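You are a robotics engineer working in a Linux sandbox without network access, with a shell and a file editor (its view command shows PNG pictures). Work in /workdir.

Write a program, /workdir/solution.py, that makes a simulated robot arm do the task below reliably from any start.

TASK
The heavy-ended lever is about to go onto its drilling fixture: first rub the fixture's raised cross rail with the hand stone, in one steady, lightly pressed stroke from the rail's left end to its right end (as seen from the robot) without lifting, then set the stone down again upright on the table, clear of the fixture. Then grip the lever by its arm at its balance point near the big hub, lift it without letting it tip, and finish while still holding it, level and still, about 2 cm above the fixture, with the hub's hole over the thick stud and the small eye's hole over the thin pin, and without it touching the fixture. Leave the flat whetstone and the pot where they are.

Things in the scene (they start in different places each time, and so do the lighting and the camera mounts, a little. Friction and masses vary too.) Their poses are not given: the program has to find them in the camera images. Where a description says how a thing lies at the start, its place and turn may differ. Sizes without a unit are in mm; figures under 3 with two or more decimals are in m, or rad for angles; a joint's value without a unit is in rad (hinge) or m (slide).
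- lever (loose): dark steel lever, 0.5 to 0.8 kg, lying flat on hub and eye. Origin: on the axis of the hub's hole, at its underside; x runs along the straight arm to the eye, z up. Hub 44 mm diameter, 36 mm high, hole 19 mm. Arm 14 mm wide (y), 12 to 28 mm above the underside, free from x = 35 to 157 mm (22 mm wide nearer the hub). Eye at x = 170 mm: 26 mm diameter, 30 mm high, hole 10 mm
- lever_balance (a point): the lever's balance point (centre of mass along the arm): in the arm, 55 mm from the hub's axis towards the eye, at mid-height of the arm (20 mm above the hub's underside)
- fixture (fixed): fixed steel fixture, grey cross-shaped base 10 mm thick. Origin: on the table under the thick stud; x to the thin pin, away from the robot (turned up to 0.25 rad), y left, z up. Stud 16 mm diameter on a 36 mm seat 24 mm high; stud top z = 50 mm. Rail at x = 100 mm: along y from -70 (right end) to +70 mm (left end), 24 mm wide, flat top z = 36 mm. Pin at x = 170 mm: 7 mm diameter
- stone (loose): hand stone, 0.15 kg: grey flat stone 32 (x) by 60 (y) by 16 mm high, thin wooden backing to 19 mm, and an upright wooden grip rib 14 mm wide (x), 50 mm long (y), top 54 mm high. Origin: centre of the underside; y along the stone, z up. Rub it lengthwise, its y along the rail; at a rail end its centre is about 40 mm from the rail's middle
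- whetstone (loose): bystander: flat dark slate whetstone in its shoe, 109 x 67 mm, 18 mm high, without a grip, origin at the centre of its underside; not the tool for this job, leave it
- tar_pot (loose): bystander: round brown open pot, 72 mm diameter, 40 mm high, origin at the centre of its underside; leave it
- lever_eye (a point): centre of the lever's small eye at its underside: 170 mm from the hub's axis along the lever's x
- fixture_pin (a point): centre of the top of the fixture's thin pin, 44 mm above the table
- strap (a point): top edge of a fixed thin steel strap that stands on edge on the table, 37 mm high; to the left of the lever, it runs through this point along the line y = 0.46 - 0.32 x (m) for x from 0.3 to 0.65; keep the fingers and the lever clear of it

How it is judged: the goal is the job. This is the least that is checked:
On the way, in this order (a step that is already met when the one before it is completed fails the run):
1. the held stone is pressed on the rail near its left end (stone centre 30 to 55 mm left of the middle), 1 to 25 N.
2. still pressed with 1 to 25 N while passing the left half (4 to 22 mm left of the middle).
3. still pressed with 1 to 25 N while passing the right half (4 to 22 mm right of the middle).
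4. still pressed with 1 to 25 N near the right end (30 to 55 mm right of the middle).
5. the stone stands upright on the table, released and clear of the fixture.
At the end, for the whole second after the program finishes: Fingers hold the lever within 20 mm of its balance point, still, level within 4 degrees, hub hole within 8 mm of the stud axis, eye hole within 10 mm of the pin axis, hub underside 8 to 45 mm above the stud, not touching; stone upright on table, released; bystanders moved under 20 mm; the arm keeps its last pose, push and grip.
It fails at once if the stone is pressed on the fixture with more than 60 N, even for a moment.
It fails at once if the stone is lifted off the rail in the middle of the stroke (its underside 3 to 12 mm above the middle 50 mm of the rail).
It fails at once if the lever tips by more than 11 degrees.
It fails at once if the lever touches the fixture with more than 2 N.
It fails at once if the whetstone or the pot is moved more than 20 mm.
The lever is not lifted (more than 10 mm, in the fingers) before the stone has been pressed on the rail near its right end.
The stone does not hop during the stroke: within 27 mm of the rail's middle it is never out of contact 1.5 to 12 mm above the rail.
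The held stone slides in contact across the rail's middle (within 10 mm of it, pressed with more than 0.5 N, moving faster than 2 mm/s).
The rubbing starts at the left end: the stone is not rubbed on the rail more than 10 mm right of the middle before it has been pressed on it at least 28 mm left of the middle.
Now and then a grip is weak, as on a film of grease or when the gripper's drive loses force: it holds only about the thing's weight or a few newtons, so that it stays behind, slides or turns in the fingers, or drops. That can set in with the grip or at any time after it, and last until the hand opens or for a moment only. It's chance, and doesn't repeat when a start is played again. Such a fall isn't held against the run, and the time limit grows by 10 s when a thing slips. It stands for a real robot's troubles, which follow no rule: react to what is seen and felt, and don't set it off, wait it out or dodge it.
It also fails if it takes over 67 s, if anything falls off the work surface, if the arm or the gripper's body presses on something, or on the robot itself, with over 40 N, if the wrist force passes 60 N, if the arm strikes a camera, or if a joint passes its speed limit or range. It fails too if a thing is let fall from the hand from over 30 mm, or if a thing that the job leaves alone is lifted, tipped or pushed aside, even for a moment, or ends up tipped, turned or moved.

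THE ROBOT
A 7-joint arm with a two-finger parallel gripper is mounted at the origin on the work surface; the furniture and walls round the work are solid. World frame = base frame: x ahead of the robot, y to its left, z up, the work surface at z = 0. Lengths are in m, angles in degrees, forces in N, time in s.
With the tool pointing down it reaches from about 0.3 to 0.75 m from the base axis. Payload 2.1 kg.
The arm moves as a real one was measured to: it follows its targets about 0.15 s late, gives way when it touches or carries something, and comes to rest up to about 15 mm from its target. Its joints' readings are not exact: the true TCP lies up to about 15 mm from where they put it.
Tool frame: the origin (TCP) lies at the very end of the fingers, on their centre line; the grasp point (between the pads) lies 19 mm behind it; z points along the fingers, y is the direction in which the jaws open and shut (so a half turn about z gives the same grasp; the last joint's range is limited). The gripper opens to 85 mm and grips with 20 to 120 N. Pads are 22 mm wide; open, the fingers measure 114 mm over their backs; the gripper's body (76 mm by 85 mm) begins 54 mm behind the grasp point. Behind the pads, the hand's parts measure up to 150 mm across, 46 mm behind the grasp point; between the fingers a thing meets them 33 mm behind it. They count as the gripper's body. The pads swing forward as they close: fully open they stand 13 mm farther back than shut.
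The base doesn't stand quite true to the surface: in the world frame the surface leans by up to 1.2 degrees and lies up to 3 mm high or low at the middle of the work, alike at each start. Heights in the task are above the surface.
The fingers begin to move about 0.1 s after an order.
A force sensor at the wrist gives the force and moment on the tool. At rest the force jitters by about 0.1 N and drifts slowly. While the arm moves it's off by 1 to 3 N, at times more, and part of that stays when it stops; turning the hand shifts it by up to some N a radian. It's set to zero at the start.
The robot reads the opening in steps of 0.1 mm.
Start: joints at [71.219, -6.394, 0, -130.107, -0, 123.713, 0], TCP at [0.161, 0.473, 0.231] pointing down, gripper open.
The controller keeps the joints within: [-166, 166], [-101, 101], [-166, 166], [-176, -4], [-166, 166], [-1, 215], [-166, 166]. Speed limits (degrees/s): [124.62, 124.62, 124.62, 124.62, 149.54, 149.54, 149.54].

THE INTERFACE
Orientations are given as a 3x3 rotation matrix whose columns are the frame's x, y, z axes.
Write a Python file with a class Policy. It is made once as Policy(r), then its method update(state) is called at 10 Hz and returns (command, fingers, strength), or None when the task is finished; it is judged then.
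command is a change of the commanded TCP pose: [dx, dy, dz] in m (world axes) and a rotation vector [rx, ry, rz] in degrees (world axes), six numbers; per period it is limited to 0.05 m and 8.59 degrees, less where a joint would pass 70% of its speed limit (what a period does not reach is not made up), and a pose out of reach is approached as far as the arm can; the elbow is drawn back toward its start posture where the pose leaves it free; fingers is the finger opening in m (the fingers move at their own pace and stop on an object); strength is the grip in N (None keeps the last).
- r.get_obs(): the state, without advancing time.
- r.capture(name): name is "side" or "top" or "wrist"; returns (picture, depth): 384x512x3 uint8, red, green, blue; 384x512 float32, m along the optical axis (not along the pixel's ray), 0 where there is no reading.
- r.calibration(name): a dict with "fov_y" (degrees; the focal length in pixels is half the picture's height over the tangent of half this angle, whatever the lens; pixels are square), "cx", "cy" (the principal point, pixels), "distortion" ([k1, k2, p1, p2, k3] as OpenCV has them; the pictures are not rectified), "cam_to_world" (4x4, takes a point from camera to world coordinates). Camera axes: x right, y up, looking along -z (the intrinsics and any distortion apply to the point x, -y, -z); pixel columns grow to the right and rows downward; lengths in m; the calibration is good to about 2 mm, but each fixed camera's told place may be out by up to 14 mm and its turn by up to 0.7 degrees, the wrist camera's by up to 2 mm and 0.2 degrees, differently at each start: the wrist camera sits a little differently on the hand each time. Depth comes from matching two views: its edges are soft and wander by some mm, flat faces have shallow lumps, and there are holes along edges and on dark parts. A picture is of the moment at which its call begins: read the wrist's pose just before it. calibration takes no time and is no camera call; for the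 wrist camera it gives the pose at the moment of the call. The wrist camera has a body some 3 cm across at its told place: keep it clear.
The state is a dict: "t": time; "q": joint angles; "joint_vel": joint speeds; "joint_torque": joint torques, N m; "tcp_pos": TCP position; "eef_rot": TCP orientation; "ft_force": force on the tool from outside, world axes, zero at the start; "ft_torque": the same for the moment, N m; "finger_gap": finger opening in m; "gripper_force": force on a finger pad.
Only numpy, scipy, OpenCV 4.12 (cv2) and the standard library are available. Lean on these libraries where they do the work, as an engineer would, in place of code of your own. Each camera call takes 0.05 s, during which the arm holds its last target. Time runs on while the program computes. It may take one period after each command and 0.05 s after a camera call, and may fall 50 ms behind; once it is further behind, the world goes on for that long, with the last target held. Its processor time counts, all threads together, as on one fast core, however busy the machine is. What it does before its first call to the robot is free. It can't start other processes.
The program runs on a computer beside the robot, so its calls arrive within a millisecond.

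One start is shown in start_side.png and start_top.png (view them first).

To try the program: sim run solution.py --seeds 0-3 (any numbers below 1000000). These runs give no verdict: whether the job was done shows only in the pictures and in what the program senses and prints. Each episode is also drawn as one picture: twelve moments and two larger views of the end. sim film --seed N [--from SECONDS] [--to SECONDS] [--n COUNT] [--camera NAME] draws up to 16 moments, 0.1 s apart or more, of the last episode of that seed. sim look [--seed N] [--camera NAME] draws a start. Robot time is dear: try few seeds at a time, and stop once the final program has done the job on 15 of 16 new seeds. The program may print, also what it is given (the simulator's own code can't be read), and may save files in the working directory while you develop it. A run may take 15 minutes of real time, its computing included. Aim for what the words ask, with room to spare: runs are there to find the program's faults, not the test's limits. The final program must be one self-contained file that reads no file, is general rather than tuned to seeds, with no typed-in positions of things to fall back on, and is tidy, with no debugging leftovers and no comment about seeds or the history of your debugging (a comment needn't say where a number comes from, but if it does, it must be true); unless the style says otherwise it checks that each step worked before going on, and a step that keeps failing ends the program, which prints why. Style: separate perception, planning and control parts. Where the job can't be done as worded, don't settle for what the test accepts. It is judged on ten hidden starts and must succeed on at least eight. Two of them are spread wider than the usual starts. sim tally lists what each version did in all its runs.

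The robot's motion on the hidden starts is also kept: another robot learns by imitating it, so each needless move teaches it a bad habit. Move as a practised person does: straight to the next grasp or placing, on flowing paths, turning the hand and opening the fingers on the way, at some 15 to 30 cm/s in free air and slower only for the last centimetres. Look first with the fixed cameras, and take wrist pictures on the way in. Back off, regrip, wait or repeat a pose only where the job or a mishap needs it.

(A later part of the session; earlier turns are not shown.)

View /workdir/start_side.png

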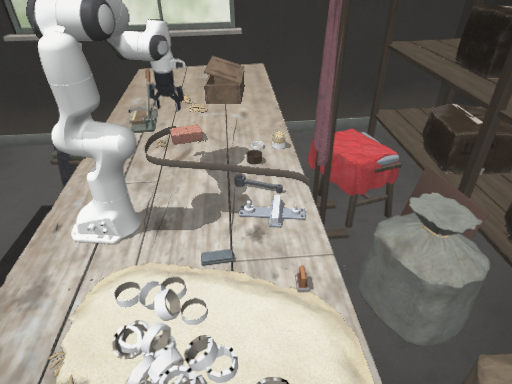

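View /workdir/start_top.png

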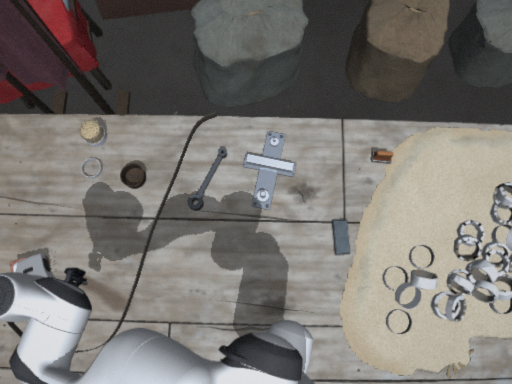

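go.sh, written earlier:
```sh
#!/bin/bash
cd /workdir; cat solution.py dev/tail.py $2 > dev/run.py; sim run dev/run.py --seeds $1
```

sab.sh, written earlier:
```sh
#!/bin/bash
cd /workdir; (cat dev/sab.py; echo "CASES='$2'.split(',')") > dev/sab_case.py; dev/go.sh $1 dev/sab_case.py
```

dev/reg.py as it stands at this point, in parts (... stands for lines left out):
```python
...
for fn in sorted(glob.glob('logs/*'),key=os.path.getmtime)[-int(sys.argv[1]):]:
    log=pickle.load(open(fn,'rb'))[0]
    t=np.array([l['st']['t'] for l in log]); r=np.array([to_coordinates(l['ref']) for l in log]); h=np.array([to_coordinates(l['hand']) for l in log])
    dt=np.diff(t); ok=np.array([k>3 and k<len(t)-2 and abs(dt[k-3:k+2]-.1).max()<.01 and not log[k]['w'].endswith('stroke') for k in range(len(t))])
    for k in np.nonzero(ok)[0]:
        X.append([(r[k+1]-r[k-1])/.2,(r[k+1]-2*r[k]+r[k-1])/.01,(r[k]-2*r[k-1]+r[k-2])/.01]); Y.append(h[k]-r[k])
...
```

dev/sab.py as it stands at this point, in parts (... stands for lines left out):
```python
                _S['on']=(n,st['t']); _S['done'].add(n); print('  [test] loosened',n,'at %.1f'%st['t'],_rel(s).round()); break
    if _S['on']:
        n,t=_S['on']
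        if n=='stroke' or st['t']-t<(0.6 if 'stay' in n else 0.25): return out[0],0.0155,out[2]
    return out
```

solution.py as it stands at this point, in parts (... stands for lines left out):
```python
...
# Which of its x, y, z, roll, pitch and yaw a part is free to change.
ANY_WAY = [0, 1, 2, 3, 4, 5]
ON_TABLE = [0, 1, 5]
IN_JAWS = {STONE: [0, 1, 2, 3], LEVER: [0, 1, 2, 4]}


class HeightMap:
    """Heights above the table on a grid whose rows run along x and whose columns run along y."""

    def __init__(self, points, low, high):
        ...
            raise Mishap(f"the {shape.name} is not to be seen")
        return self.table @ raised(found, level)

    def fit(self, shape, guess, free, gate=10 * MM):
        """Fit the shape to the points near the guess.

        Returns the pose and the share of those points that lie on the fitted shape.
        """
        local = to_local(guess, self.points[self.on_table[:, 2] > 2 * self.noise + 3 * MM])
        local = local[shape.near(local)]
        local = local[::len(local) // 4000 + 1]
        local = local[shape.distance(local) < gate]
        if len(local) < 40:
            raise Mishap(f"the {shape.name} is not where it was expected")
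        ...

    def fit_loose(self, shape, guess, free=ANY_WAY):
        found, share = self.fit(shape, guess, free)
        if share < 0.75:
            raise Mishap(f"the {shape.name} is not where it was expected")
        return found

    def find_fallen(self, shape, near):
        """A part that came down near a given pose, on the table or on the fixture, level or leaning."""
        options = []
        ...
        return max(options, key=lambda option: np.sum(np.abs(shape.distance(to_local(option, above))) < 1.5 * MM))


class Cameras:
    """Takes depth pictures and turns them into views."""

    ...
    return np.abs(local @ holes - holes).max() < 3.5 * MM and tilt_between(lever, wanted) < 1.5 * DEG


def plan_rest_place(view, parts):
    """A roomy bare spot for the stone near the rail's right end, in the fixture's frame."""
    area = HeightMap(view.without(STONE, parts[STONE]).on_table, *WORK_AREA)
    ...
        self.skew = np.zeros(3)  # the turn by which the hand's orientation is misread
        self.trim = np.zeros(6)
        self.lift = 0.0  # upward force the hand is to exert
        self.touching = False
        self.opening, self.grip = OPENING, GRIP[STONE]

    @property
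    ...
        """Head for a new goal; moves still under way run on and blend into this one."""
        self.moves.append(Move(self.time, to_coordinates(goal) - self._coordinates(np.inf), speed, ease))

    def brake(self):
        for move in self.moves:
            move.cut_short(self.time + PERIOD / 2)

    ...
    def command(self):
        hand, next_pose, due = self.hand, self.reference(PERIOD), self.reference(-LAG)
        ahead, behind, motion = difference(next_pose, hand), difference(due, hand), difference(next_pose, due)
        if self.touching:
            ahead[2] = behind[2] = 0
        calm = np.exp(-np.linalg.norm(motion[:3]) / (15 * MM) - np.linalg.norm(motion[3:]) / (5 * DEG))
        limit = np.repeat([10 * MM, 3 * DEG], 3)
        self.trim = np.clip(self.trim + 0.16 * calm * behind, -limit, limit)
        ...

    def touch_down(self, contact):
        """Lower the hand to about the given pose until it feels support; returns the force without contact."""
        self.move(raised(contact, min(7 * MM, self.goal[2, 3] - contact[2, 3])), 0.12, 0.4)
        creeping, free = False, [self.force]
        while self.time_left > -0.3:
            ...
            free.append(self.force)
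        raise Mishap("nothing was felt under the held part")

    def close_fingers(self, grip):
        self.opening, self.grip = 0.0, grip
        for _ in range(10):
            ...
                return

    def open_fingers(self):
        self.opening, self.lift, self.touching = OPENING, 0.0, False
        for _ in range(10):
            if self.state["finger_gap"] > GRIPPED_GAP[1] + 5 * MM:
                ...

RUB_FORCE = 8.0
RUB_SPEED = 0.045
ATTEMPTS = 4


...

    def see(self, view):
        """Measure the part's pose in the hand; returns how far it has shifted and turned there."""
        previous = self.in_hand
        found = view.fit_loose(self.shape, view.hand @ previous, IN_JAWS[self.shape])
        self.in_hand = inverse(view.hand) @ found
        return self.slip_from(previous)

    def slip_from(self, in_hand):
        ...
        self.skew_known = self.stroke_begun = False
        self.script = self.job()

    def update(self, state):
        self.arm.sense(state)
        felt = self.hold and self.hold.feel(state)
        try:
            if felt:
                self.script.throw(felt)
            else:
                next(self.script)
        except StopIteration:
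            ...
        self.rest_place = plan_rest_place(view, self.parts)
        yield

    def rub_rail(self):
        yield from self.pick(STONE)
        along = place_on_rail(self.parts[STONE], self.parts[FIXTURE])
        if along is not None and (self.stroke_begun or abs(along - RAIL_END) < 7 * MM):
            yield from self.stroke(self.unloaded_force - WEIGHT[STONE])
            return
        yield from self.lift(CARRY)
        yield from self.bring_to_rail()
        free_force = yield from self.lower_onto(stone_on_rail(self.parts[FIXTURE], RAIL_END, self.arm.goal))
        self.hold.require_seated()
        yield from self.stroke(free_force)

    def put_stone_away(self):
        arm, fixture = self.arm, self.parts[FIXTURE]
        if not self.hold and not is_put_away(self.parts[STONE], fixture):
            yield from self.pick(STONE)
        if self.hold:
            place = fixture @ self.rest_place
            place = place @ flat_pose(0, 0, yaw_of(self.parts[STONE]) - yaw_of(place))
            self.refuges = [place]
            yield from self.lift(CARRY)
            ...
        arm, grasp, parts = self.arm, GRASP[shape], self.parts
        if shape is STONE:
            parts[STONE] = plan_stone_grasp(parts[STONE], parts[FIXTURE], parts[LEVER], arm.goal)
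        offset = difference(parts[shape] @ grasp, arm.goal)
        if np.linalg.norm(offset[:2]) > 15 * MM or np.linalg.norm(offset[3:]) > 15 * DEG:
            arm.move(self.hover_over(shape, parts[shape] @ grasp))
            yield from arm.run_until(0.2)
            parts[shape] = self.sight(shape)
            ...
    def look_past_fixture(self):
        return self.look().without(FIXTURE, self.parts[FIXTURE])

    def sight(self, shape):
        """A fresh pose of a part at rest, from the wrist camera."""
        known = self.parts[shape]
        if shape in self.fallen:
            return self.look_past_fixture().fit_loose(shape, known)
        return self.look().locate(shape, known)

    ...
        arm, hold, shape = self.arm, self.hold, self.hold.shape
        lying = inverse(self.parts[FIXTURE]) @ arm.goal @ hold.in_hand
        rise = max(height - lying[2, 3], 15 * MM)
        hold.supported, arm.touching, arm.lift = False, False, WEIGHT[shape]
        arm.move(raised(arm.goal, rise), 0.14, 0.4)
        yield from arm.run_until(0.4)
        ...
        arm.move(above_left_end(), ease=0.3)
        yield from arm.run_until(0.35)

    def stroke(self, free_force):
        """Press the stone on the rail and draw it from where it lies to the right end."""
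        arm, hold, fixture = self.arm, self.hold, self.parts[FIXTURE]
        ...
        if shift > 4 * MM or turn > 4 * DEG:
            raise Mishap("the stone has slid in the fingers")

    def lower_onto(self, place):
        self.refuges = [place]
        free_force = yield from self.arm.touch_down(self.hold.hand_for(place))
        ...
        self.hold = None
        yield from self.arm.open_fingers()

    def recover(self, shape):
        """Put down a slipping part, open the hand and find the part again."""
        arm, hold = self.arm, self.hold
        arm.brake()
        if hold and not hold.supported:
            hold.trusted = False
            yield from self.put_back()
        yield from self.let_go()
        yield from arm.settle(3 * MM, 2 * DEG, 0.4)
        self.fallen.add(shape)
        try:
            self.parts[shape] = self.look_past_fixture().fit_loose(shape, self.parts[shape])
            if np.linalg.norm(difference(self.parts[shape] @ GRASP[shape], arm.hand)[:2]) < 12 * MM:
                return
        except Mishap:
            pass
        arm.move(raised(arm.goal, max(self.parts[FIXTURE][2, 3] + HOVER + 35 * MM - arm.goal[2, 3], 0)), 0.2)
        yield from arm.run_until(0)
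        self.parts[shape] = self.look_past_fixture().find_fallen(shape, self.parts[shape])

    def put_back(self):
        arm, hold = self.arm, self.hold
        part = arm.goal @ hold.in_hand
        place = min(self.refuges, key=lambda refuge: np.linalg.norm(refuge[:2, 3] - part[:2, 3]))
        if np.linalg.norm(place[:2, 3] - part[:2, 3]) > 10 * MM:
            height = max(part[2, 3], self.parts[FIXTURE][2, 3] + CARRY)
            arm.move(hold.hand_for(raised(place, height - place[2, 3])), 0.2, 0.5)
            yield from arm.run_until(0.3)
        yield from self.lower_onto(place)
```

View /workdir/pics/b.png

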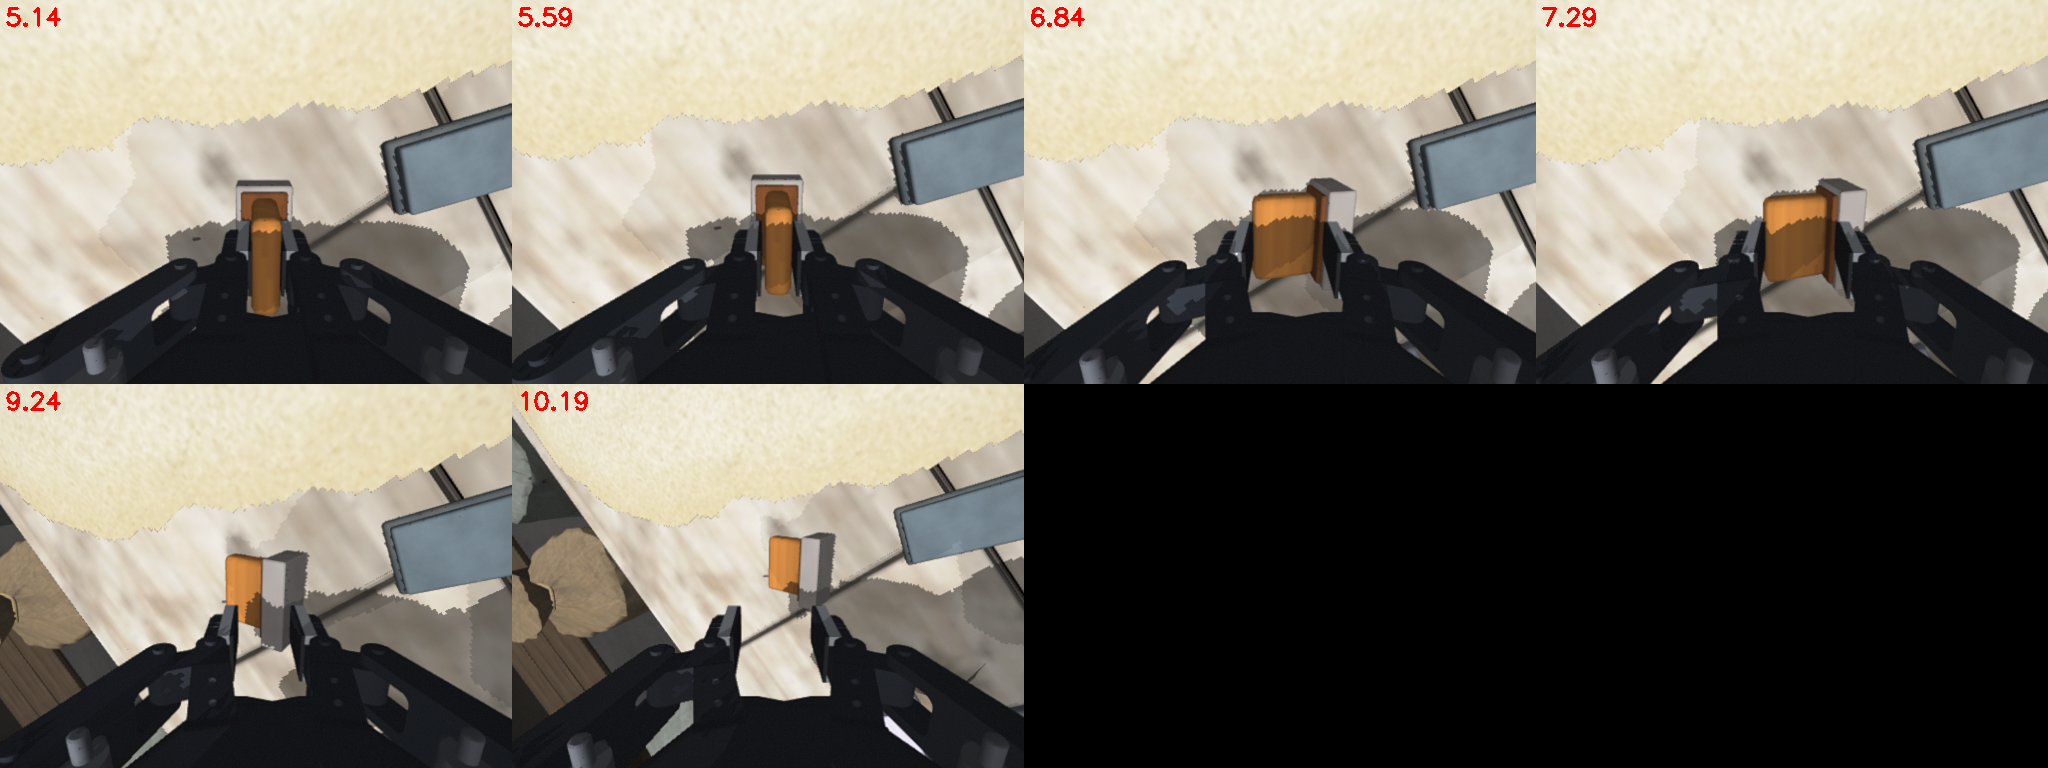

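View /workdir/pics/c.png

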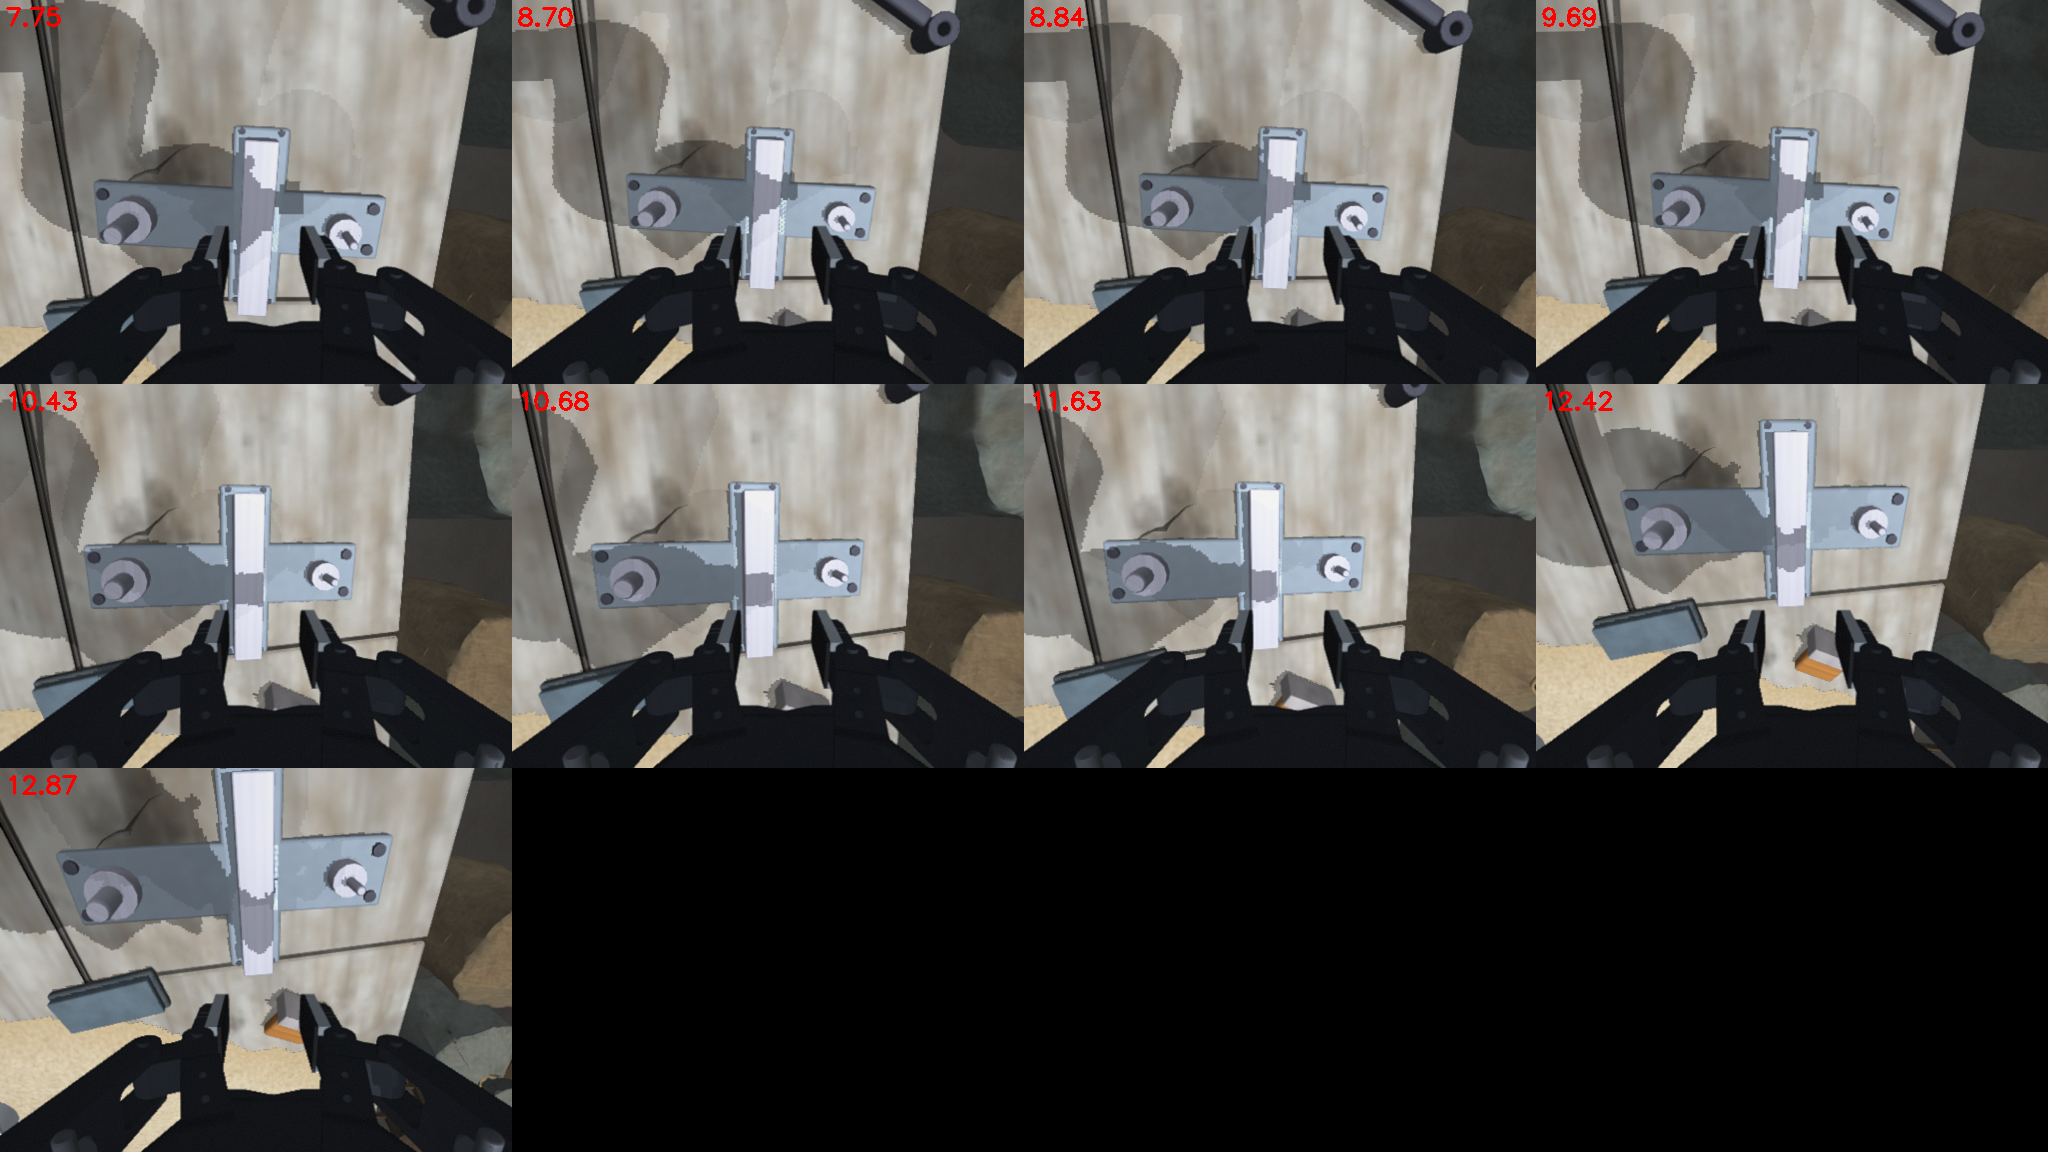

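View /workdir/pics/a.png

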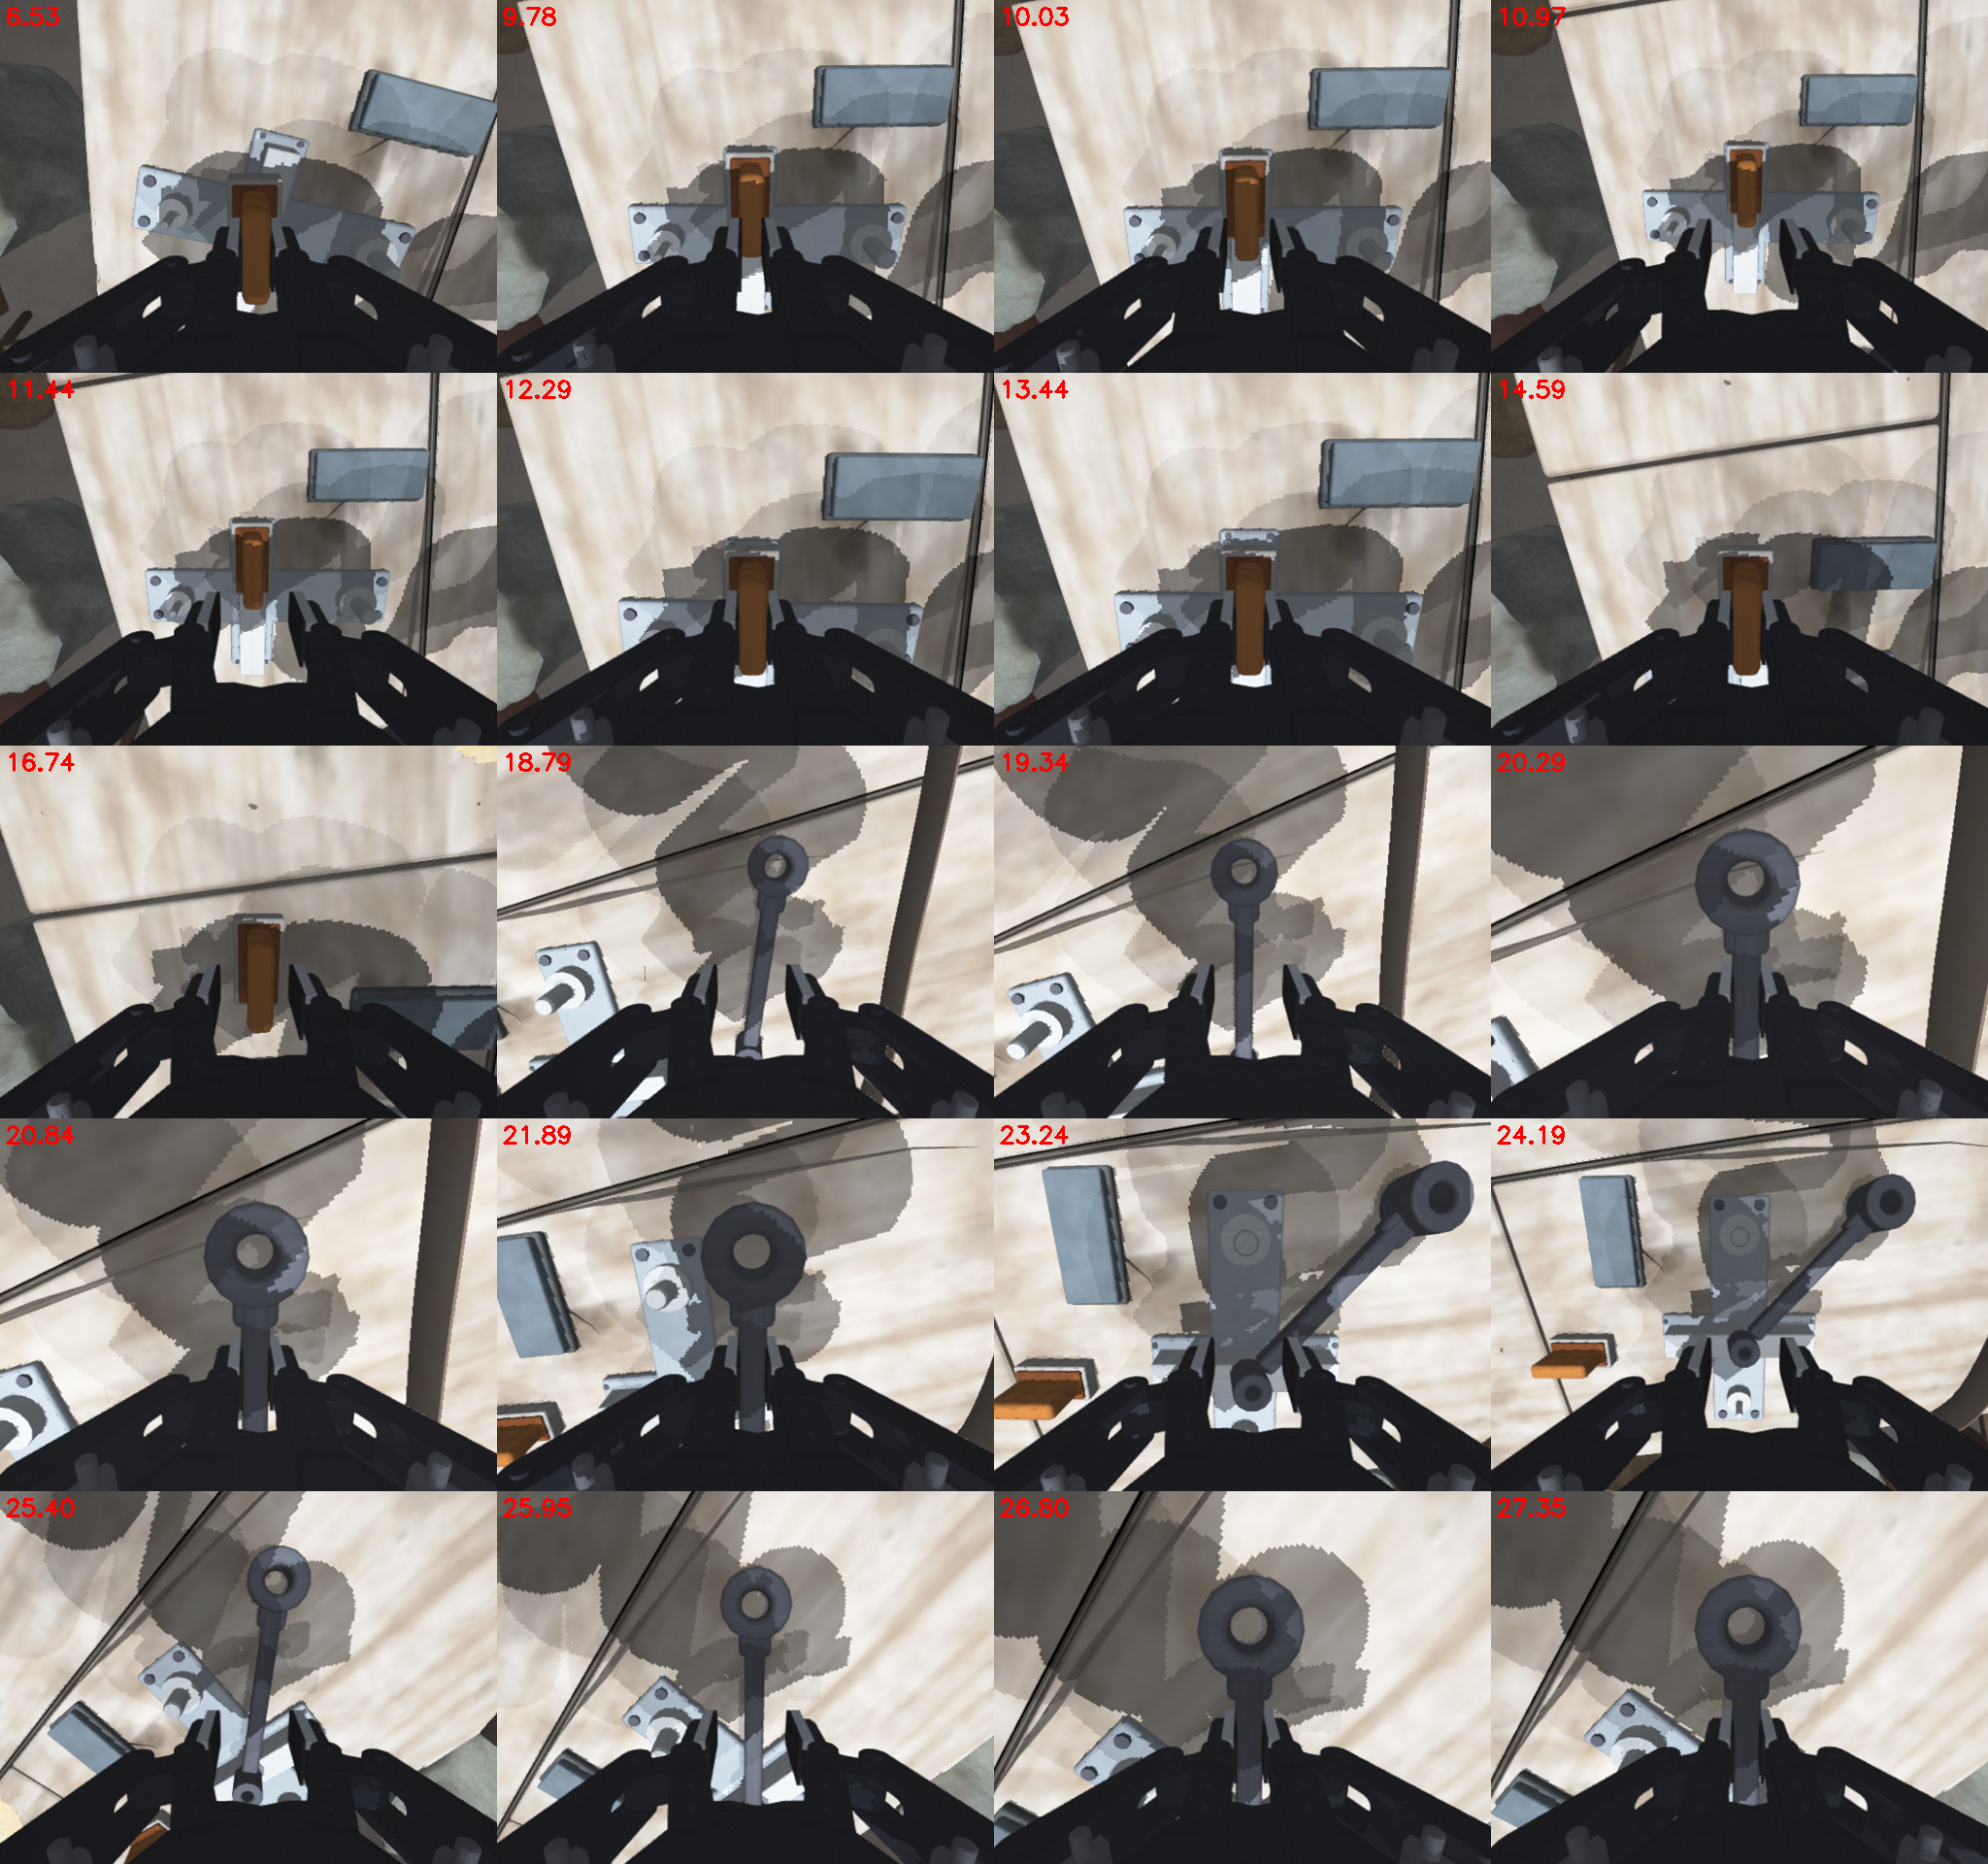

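```bash
cd /workdir; python3 - <<'E'
s=open('solution.py').read()
def rep(a,b):
    global s
    assert s.count(a)==1,(s.count(a),a)
    s=s.replace(a,b)
def between(a,b,new):
    global s
    i=s.index(a); j=s.index(b,i) if b else len(s); s=s[:i]+new+s[j:]
rep('''IN_JAWS = {STONE: [0, 1, 2, 3], LEVER: [0, 1, 2, 4]}
''','''IN_JAWS = {STONE: [0, 1, 2, 3], LEVER: [0, 1, 2, 4]}
# Slides and turns that a part can make between the pads, in the hand's frame.
SLIPS = np.array([pose((x * MM, 0, (z - 15) * MM), (0, turn * DEG, 0)) @ pose((0, 0, 15 * MM))
                  for x in range(-30, 31, 6) for z in range(-6, 31, 6) for turn in range(-40, 41, 10)])
''')
rep('''        local = to_local(guess, self.points[self.on_table[:, 2] > 2 * self.noise + 3 * MM])
        local = local[shape.near(local)]
        local = local[::len(local) // 4000 + 1]
''','''        local = to_local(guess, self.around(shape, guess, 4000))
''')
rep('''    def fit(self,''','''    def around(self, shape, frame, count):
        """At most `count` of the points above the table that lie about a part."""
        points = self.points[self.on_table[:, 2] > 2 * self.noise + 3 * MM]
        points = points[shape.near(to_local(frame, points))]
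        return points[::len(points) // count + 1]

    def fit(self,''')
rep('if share < 0.75:','if share < 0.82:')
between('    def find_fallen','class Cameras','''    def fit_held(self, shape, in_hand):
        """The pose in the hand of a held part, even if it has slipped far from its last one."""
        try:
            found = self.fit_loose(shape, self.hand @ in_hand, IN_JAWS[shape])
        except Mishap:
            guesses, points = self.hand @ SLIPS @ in_hand, self.around(shape, self.hand @ in_hand, 200)
            local = (points - guesses[:, None, :3, 3]) @ guesses[:, :3, :3]
            hits = np.abs(shape.distance(local.reshape(-1, 3))).reshape(len(guesses), -1) < 2.5 * MM
            found = self.fit_loose(shape, guesses[np.argmax(hits.sum(1))], IN_JAWS[shape])
        return inverse(self.hand) @ found

    def find_fallen(self, shape, near):
        """A part that came down near a given pose, on the table or on the fixture, level or leaning."""
        options = []
        for level in (0, 12 * MM, 24 * MM, 36 * MM):
            try:
                guess = self.search(shape, yaw_of(near) + np.arange(-90, 90, 9) * DEG, near, 120 * MM, level)
                options.append(self.fit_loose(shape, self.fit(shape, guess, ANY_WAY, 20 * MM)[0]))
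            except Mishap:
                continue
        options = [option for option in options if tilt_between(option, self.table) < 35 * DEG]
        if not options:
            raise Mishap(f"the {shape.name} is not to be seen the right way up")

        def support(option):
            return np.sum(np.abs(shape.distance(to_local(option, self.around(shape, option, 10 ** 5)))) < 1.5 * MM)
        return max(options, key=support)


''')
# control: force loop in the arm
rep('''        self.touching = False
        self.opening, self.grip''','''        self.wanted_force = None  # the wrist force to keep while pressing down
        self.opening, self.grip''')
rep('''        if self.touching:
            ahead[2] = behind[2] = 0
''','''        if self.wanted_force is not None:
            ahead[2] = behind[2] = 0
            self.lift = np.clip(self.lift + 0.2 * np.clip(self.force - self.wanted_force, -6, 6), -16, 0)
''')
rep("self.opening, self.lift, self.touching = OPENING, 0.0, False","self.opening, self.lift, self.wanted_force = OPENING, 0.0, None")
rep('''    def brake(self):
        for move''','''    def stop(self):
        """Stop at once on the way down, and smoothly otherwise."""
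        if self.goal[2, 3] < self.hand[2, 3] - 5 * MM:
            self.halt(self.hand)
        for move''')
rep("self.move(raised(contact, min(7 * MM, self.goal[2, 3] - contact[2, 3])), 0.12, 0.4)","self.move(raised(contact, min(7 * MM, self.goal[2, 3] - contact[2, 3])), 0.12, 0.4)")
rep('''    def close_fingers(self, grip):''','''    def press(self, free_force, force, weight):
        """Start pressing a held part of the given weight on its support."""
        self.wanted_force, self.lift = free_force + force, weight - force
        for _ in range(15):
            yield
            if self.force - free_force > force / 2:
                return
        raise Mishap("the pressing force does not build up")

    def close_fingers(self, grip):''')
rep('ATTEMPTS = 4','BUMP_FORCE = 22.0\nATTEMPTS = 6')
rep('''        previous = self.in_hand
        found = view.fit_loose(self.shape, view.hand @ previous, IN_JAWS[self.shape])
        self.in_hand = inverse(view.hand) @ found
''','''        previous, self.in_hand = self.in_hand, view.fit_held(self.shape, self.in_hand)
''')
rep('''        felt = self.hold and self.hold.feel(state)
''','''        felt = self.hold and self.hold.feel(state)
        if self.arm.force > BUMP_FORCE > last_force:
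            self.arm.halt(raised(self.arm.hand, 3 * MM))
            felt = felt or Mishap("the hand has run into something")
''')
rep('''    def update(self, state):
        self.arm.sense(state)
''','''    def update(self, state):
        last_force = self.arm.force
        self.arm.sense(state)
''')
between('    def rub_rail','    def put_stone_away','''    def rub_rail(self):
        arm = self.arm
        yield from self.pick(STONE)
        along = place_on_rail(self.parts[STONE], self.parts[FIXTURE]) if self.skew_known else None
        if along is not None and (self.stroke_begun or along > -8 * MM):
            # Gripped anew on the rail: it stays there, as it must not be lifted off the rail's middle.
            free_force = self.unloaded_force - WEIGHT[STONE]
        else:
            self.stroke_begun = False
            yield from self.lift(CARRY)
            yield from self.bring_to_rail()
            free_force = yield from self.lower_onto(stone_on_rail(self.parts[FIXTURE], RAIL_END, arm.goal))
        yield from arm.press(free_force, RUB_FORCE, WEIGHT[STONE])
        if not self.stroke_begun and abs(self.stone_along_rail() - RAIL_END) > 6 * MM:
            yield from self.slide_to(RAIL_END)
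        self.stroke_begun = True
        yield from self.slide_to(-RAIL_END)

''')
rep("hold.supported, arm.touching, arm.lift = False, False, WEIGHT[shape]","hold.supported, arm.wanted_force, arm.lift = False, None, WEIGHT[shape]")
rep('''            return self.look_past_fixture().fit_loose(shape, known)''','''            return self.look_afresh().fit_loose(shape, known)''')
rep('''    def sight(self''','''    def look_afresh(self):
        """A view less the fixture, for places from which the fixture has not been sighted."""
        view = self.look()
        try:
            return view.without(FIXTURE, view.locate(FIXTURE, self.parts[FIXTURE]))
        except Mishap:
            return view.without(FIXTURE, self.parts[FIXTURE])

    def sight(self''')
between('    def stroke(self','    def lower_onto','''    def stone_along_rail(self):
        """See that the held stone sits well in the fingers and on the rail; returns its place along the rail."""
        view = self.look_past_fixture()
        self.hold.see(view)
        self.hold.require_seated()
        self.parts[STONE] = view.hand @ self.hold.in_hand
        along = place_on_rail(self.parts[STONE], self.parts[FIXTURE])
        if along is None:
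            raise Mishap("the stone is not on the rail")
        return along

    def slide_to(self, along):
        """Draw the pressed stone along the rail."""
        arm, hold, fixture = self.arm, self.hold, self.parts[FIXTURE]
        height_error = (inverse(fixture @ RAIL_TOP) @ arm.goal @ hold.in_hand)[2, 3]
        arm.move(raised(hold.hand_for(stone_on_rail(fixture, along, arm.goal)), height_error), RUB_SPEED, 0.35)
        height, in_hand = arm.hand[2, 3], hold.in_hand
        while arm.time_left > -0.15:
            yield
            height += 0.15 * (arm.hand[2, 3] - height)
            if height - arm.hand[2, 3] > 2.2 * MM:
                raise Mishap("the fingers slide down the stone's rib")
        if abs(self.stone_along_rail() - along) > 7 * MM or hold.slip_from(in_hand)[0] > 3 * MM:
            raise Mishap("the stone has not kept up with the hand")

''')
between('    def recover(self',None,'''    def recover(self, shape):
        """Put down a slipping part, open the hand and find the part again."""
        arm, parts = self.arm, self.parts
        arm.stop()
        if self.hold and not self.hold.supported:
            yield from self.put_back()
        yield from self.let_go()
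        yield from arm.run_until(0)
        self.fallen.add(shape)
        view = self.look_afresh()
        for guess in (parts[shape], view.laid_on_table(parts[shape])):
            try:
                found = view.fit_loose(shape, guess)
            except Mishap:
                continue
            if is_under_hand(found @ GRASP[shape], arm.hand):
                parts[shape] = found
                return
        vantage = plan_vantage(view.laid_on_table(parts[shape]) @ GRASP[shape], arm.goal)
        arm.move(raised(arm.goal, vantage[2, 3] - arm.goal[2, 3]), 0.2)
        yield from arm.run_until(0.4)
        arm.move(vantage, 0.2)
        yield from arm.run_until(0.1)
        parts[shape] = self.look_afresh().find_fallen(shape, parts[shape])

    def put_back(self):
        """Set the held part down at the nearest safe place."""
        arm, hold = self.arm, self.hold
        hold.trusted = False
        yield from arm.run_until(0.1)
        hold.see(self.look_past_fixture())
        part = arm.goal @ hold.in_hand
        place = min(self.refuges, key=lambda refuge: np.linalg.norm(refuge[:2, 3] - part[:2, 3]))
        if np.linalg.norm(place[:2, 3] - part[:2, 3]) > 12 * MM:
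            height = max(part[2, 3], self.parts[FIXTURE][2, 3] + CARRY)
            arm.move(hold.hand_for(raised(place, height - place[2, 3])), 0.2, 0.5)
            yield from arm.run_until(0.3)
            hold.see(self.look_past_fixture())
        elif part[2, 3] - place[2, 3] < 4 * MM:
            return
        yield from self.lower_onto(place)
''')
rep('''def plan_rest_place''','''def is_under_hand(grasp, hand):
    offset = difference(grasp, hand)
    return np.linalg.norm(offset[:2]) < 12 * MM and np.linalg.norm(offset[3:]) < 12 * DEG


def plan_vantage(spot, hand):
    """A hand pose, pointing down, from which the wrist camera sees all round a spot."""
    return pose(spot[:3, 3] + [0, 0, 140 * MM], (0, 0, yaw_of(hand))) @ flat_pose(50 * MM, 0) @ DOWN


def plan_rest_place''')
rep('''        offset = difference(parts[shape] @ grasp, arm.goal)
        if np.linalg.norm(offset[:2]) > 15 * MM or np.linalg.norm(offset[3:]) > 15 * DEG:
''','''        if not is_under_hand(parts[shape] @ grasp, arm.goal):
''')
open('solution.py','w').write(s)
for f in ('dev/sab.py','dev/audit.py','dev/reg.py'):
    t=open(f).read().replace("endswith('stroke')","endswith('slide_to')"); open(f,'w').write(t)
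t=open('dev/sab.py').read()
t=t.replace("if n=='stroke' or st['t']-t<(0.6 if 'stay' in n else 0.25): return","if n=='stroke' or (s.hold and s.arm.hand[2,3]-s.parts[s.hold.shape][2,3]<(42 if s.hold.shape is STONE else 20)*MM if 'stay' in n else st['t']-t<0.15): return")
t=t.replace("0.0155,out[2]","(0.0155 if n=='stroke' or 'stay' in n else 0.0175),out[2]")
open('dev/sab.py','w').write(t)
E
dev/sab.sh 5 stone_stay,stroke,lever_stay; dev/go.sh 8-13; python3 dev/audit.py 6
```

```text
seed 5: ran (30.95 s, 0.6 s of it while the program computed)
  peaks (forces smoothed over 0.04 s; joint_speed as a share of its limit): {'wrist_N': 8.31, 'joint_speed': 0.62}
  printed:
      [test] loosened stone_stay at 5.2 [ 116. -209.   14.]
    5.6 s, rub rail: the stone slips as it is lifted.
    5.9 s, rub rail: the stone has left the fingers.
      [test] loosened stroke at 11.8 [102.  14.  35.]
    12.1 s, rub rail: the fingers slide down the stone's rib.
      [test] loosened lever_stay at 24.8 [-48. 217.  -1.]
    25.3 s, present lever: the lever is not where it was expected.
    25.4 s, present lever: the lever has left the fingers.
    Done: the rail is rubbed and the lever is held over the fixture.
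    log 215973116_1563 skew [-1.  -0.9  3. ] held in fixture frame [1.3, -0.8, 70.0, 0.1, -0.2, 0.1]
seed 5 drawn, picture: /workdir/pics/film_18_5.png
1 run
seed 8: ran (22.11 s, 0.51 s of it while the program computed)
  peaks (forces smoothed over 0.04 s; joint_speed as a share of its limit): {'wrist_N': 8.79, 'joint_speed': 0.57}
  printed:
    Done: the rail is rubbed and the lever is held over the fixture.
    log 216038966_1590 skew [-1.2 -0.5  2.4] held in fixture frame [-0.2, -1.0, 70.4, 0.0, 0.1, 0.1]
seed 9: ran (21.65 s, 0.35 s of it while the program computed)
  peaks (forces smoothed over 0.04 s; joint_speed as a share of its limit): {'wrist_N': 7.54, 'joint_speed': 0.6}
  printed:
    Done: the rail is rubbed and the lever is held over the fixture.
    log 216039130_1587 skew [-1.1 -0.7  2.5] held in fixture frame [0.6, -1.7, 71.4, 0.2, -0.2, -0.1]
seed 10: ran (15.16 s, 1.06 s of it while the program computed)
  peaks (forces smoothed over 0.04 s; joint_speed as a share of its limit): {'wrist_N': 3.83, 'joint_speed': 0.52}
  printed:
    5.2 s, rub rail: the stone is not where it was expected.
    7.2 s, rub rail: the stone is not to be seen the right way up.
    8.6 s, rub rail: the stone is not to be seen the right way up.
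    10.3 s, rub rail: the stone is not to be seen the right way up.
    11.9 s, rub rail: the stone is not to be seen the right way up.
    13.6 s, rub rail: the stone is not to be seen the right way up.
    Giving up: 6 tries failed, the last at rub rail: the stone is not to be seen the right way up.
    log 216019282_1589 skew [0. 0. 0.] held in fixture frame None
seed 11: ran (22.47 s, 0.27 s of it while the program computed)
  peaks (forces smoothed over 0.04 s; joint_speed as a share of its limit): {'wrist_N': 8.99, 'joint_speed': 0.61}
  printed:
    Done: the rail is rubbed and the lever is held over the fixture.
    log 216034641_1591 skew [-1.2 -0.9  1.9] held in fixture frame [1.9, 0.1, 69.8, 0.1, -0.2, 0.3]
seed 12: ran (26.92 s, 0.47 s of it while the program computed)
  peaks (forces smoothed over 0.04 s; joint_speed as a share of its limit): {'wrist_N': 8.78, 'joint_speed': 0.62}
  printed:
    18.9 s, present lever: the lever has left the fingers.
    Done: the rail is rubbed and the lever is held over the fixture.
    log 216092205_1619 skew [-1.3 -0.6  1. ] held in fixture frame [1.9, 0.1, 70.9, 0.1, -0.1, -0.0]
seed 13: ran (21.51 s, 0.31 s of it while the program computed)
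  peaks (forces smoothed over 0.04 s; joint_speed as a share of its limit): {'wrist_N': 9.87, 'joint_speed': 0.61}
  printed:
    Done: the rail is rubbed and the lever is held over the fixture.
    log 216078526_1627 skew [-1.4 -0.4  1.9] held in fixture frame [3.3, 0.8, 69.9, 0.1, -0.3, 0.4]
seed 8 drawn, picture: /workdir/pics/film_24_8.png
seed 9 drawn, picture: /workdir/pics/film_24_9.png
seed 10 drawn, picture: /workdir/pics/film_24_10.png
seed 11 drawn, picture: /workdir/pics/film_24_11.png
seed 12 drawn, picture: /workdir/pics/film_24_12.png
seed 13 drawn, picture: /workdir/pics/film_24_13.png
6 run
216019282 | grasp t4.9 under -2.9 wait 0 | inhand 2.8/0.2 6.3/1.0 | minshare 0.35 | dips []
216034641 rub y 41..-40 |x|<1.3 z -0.6..-0.4 F 6.0..9.9 | grasp t5.2 under -1.1 wait 0 | grasp t17.6 under -0.3 wait 0 | inhand 3.4/0.3 0.6/0.2 0.2/0.1 0.1/0.2 0.2/0.0 0.2/0.0 1.8/0.2 0.1/0.1 0.2/0.1 0.1/0.0 | minshare 0.93 | dips []
216038966 rub y 41..-40 |x|<0.7 z -0.9..-0.6 F 7.7..9.2 | grasp t5.3 under -2.0 wait 0 | grasp t17.8 under -0.1 wait 0 | inhand 2.3/0.1 0.2/0.3 0.2/0.2 0.1/0.0 0.4/0.4 0.3/0.3 1.8/0.2 0.1/0.1 0.2/0.0 0.2/0.0 | minshare 0.94 | dips []
216039130 rub y 41..-40 |x|<0.8 z -0.7..-0.5 F 7.8..8.8 | grasp t5.0 under -1.7 wait 0 | grasp t17.4 under 0.2 wait 0 | inhand 3.4/0.3 0.2/0.1 0.5/0.0 0.2/0.1 0.3/0.3 0.4/0.1 1.7/0.1 0.2/0.1 0.1/0.1 0.3/0.0 | minshare 0.94 | dips []
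216078526 rub y 41..-40 |x|<1.0 z -1.1..-0.9 F 7.3..10.4 | grasp t4.7 under -2.3 wait 0 | grasp t17.3 under -0.3 wait 0 | inhand 4.4/0.2 0.2/0.0 0.3/0.1 0.1/0.1 0.3/0.0 0.1/0.0 1.7/0.3 0.2/0.0 0.1/0.1 0.1/0.1 | minshare 0.94 | dips []
216092205 rub y 41..-40 |x|<1.4 z -0.6..-0.1 F 7.6..9.8 | grasp t5.1 under -1.5 wait 0 | grasp t18.1 under -0.0 wait 0 | grasp t22.7 under -0.8 wait 0 | inhand 1.3/0.1 0.5/0.2 0.4/0.2 0.3/0.2 0.4/0.2 0.2/0.3 0.9/0.1 0.8/0.1 0.2/0.1 3.5/0.0 0.3/0.0 | minshare 0.50 | dips [18.7 18.8 24.1 24.2]
```

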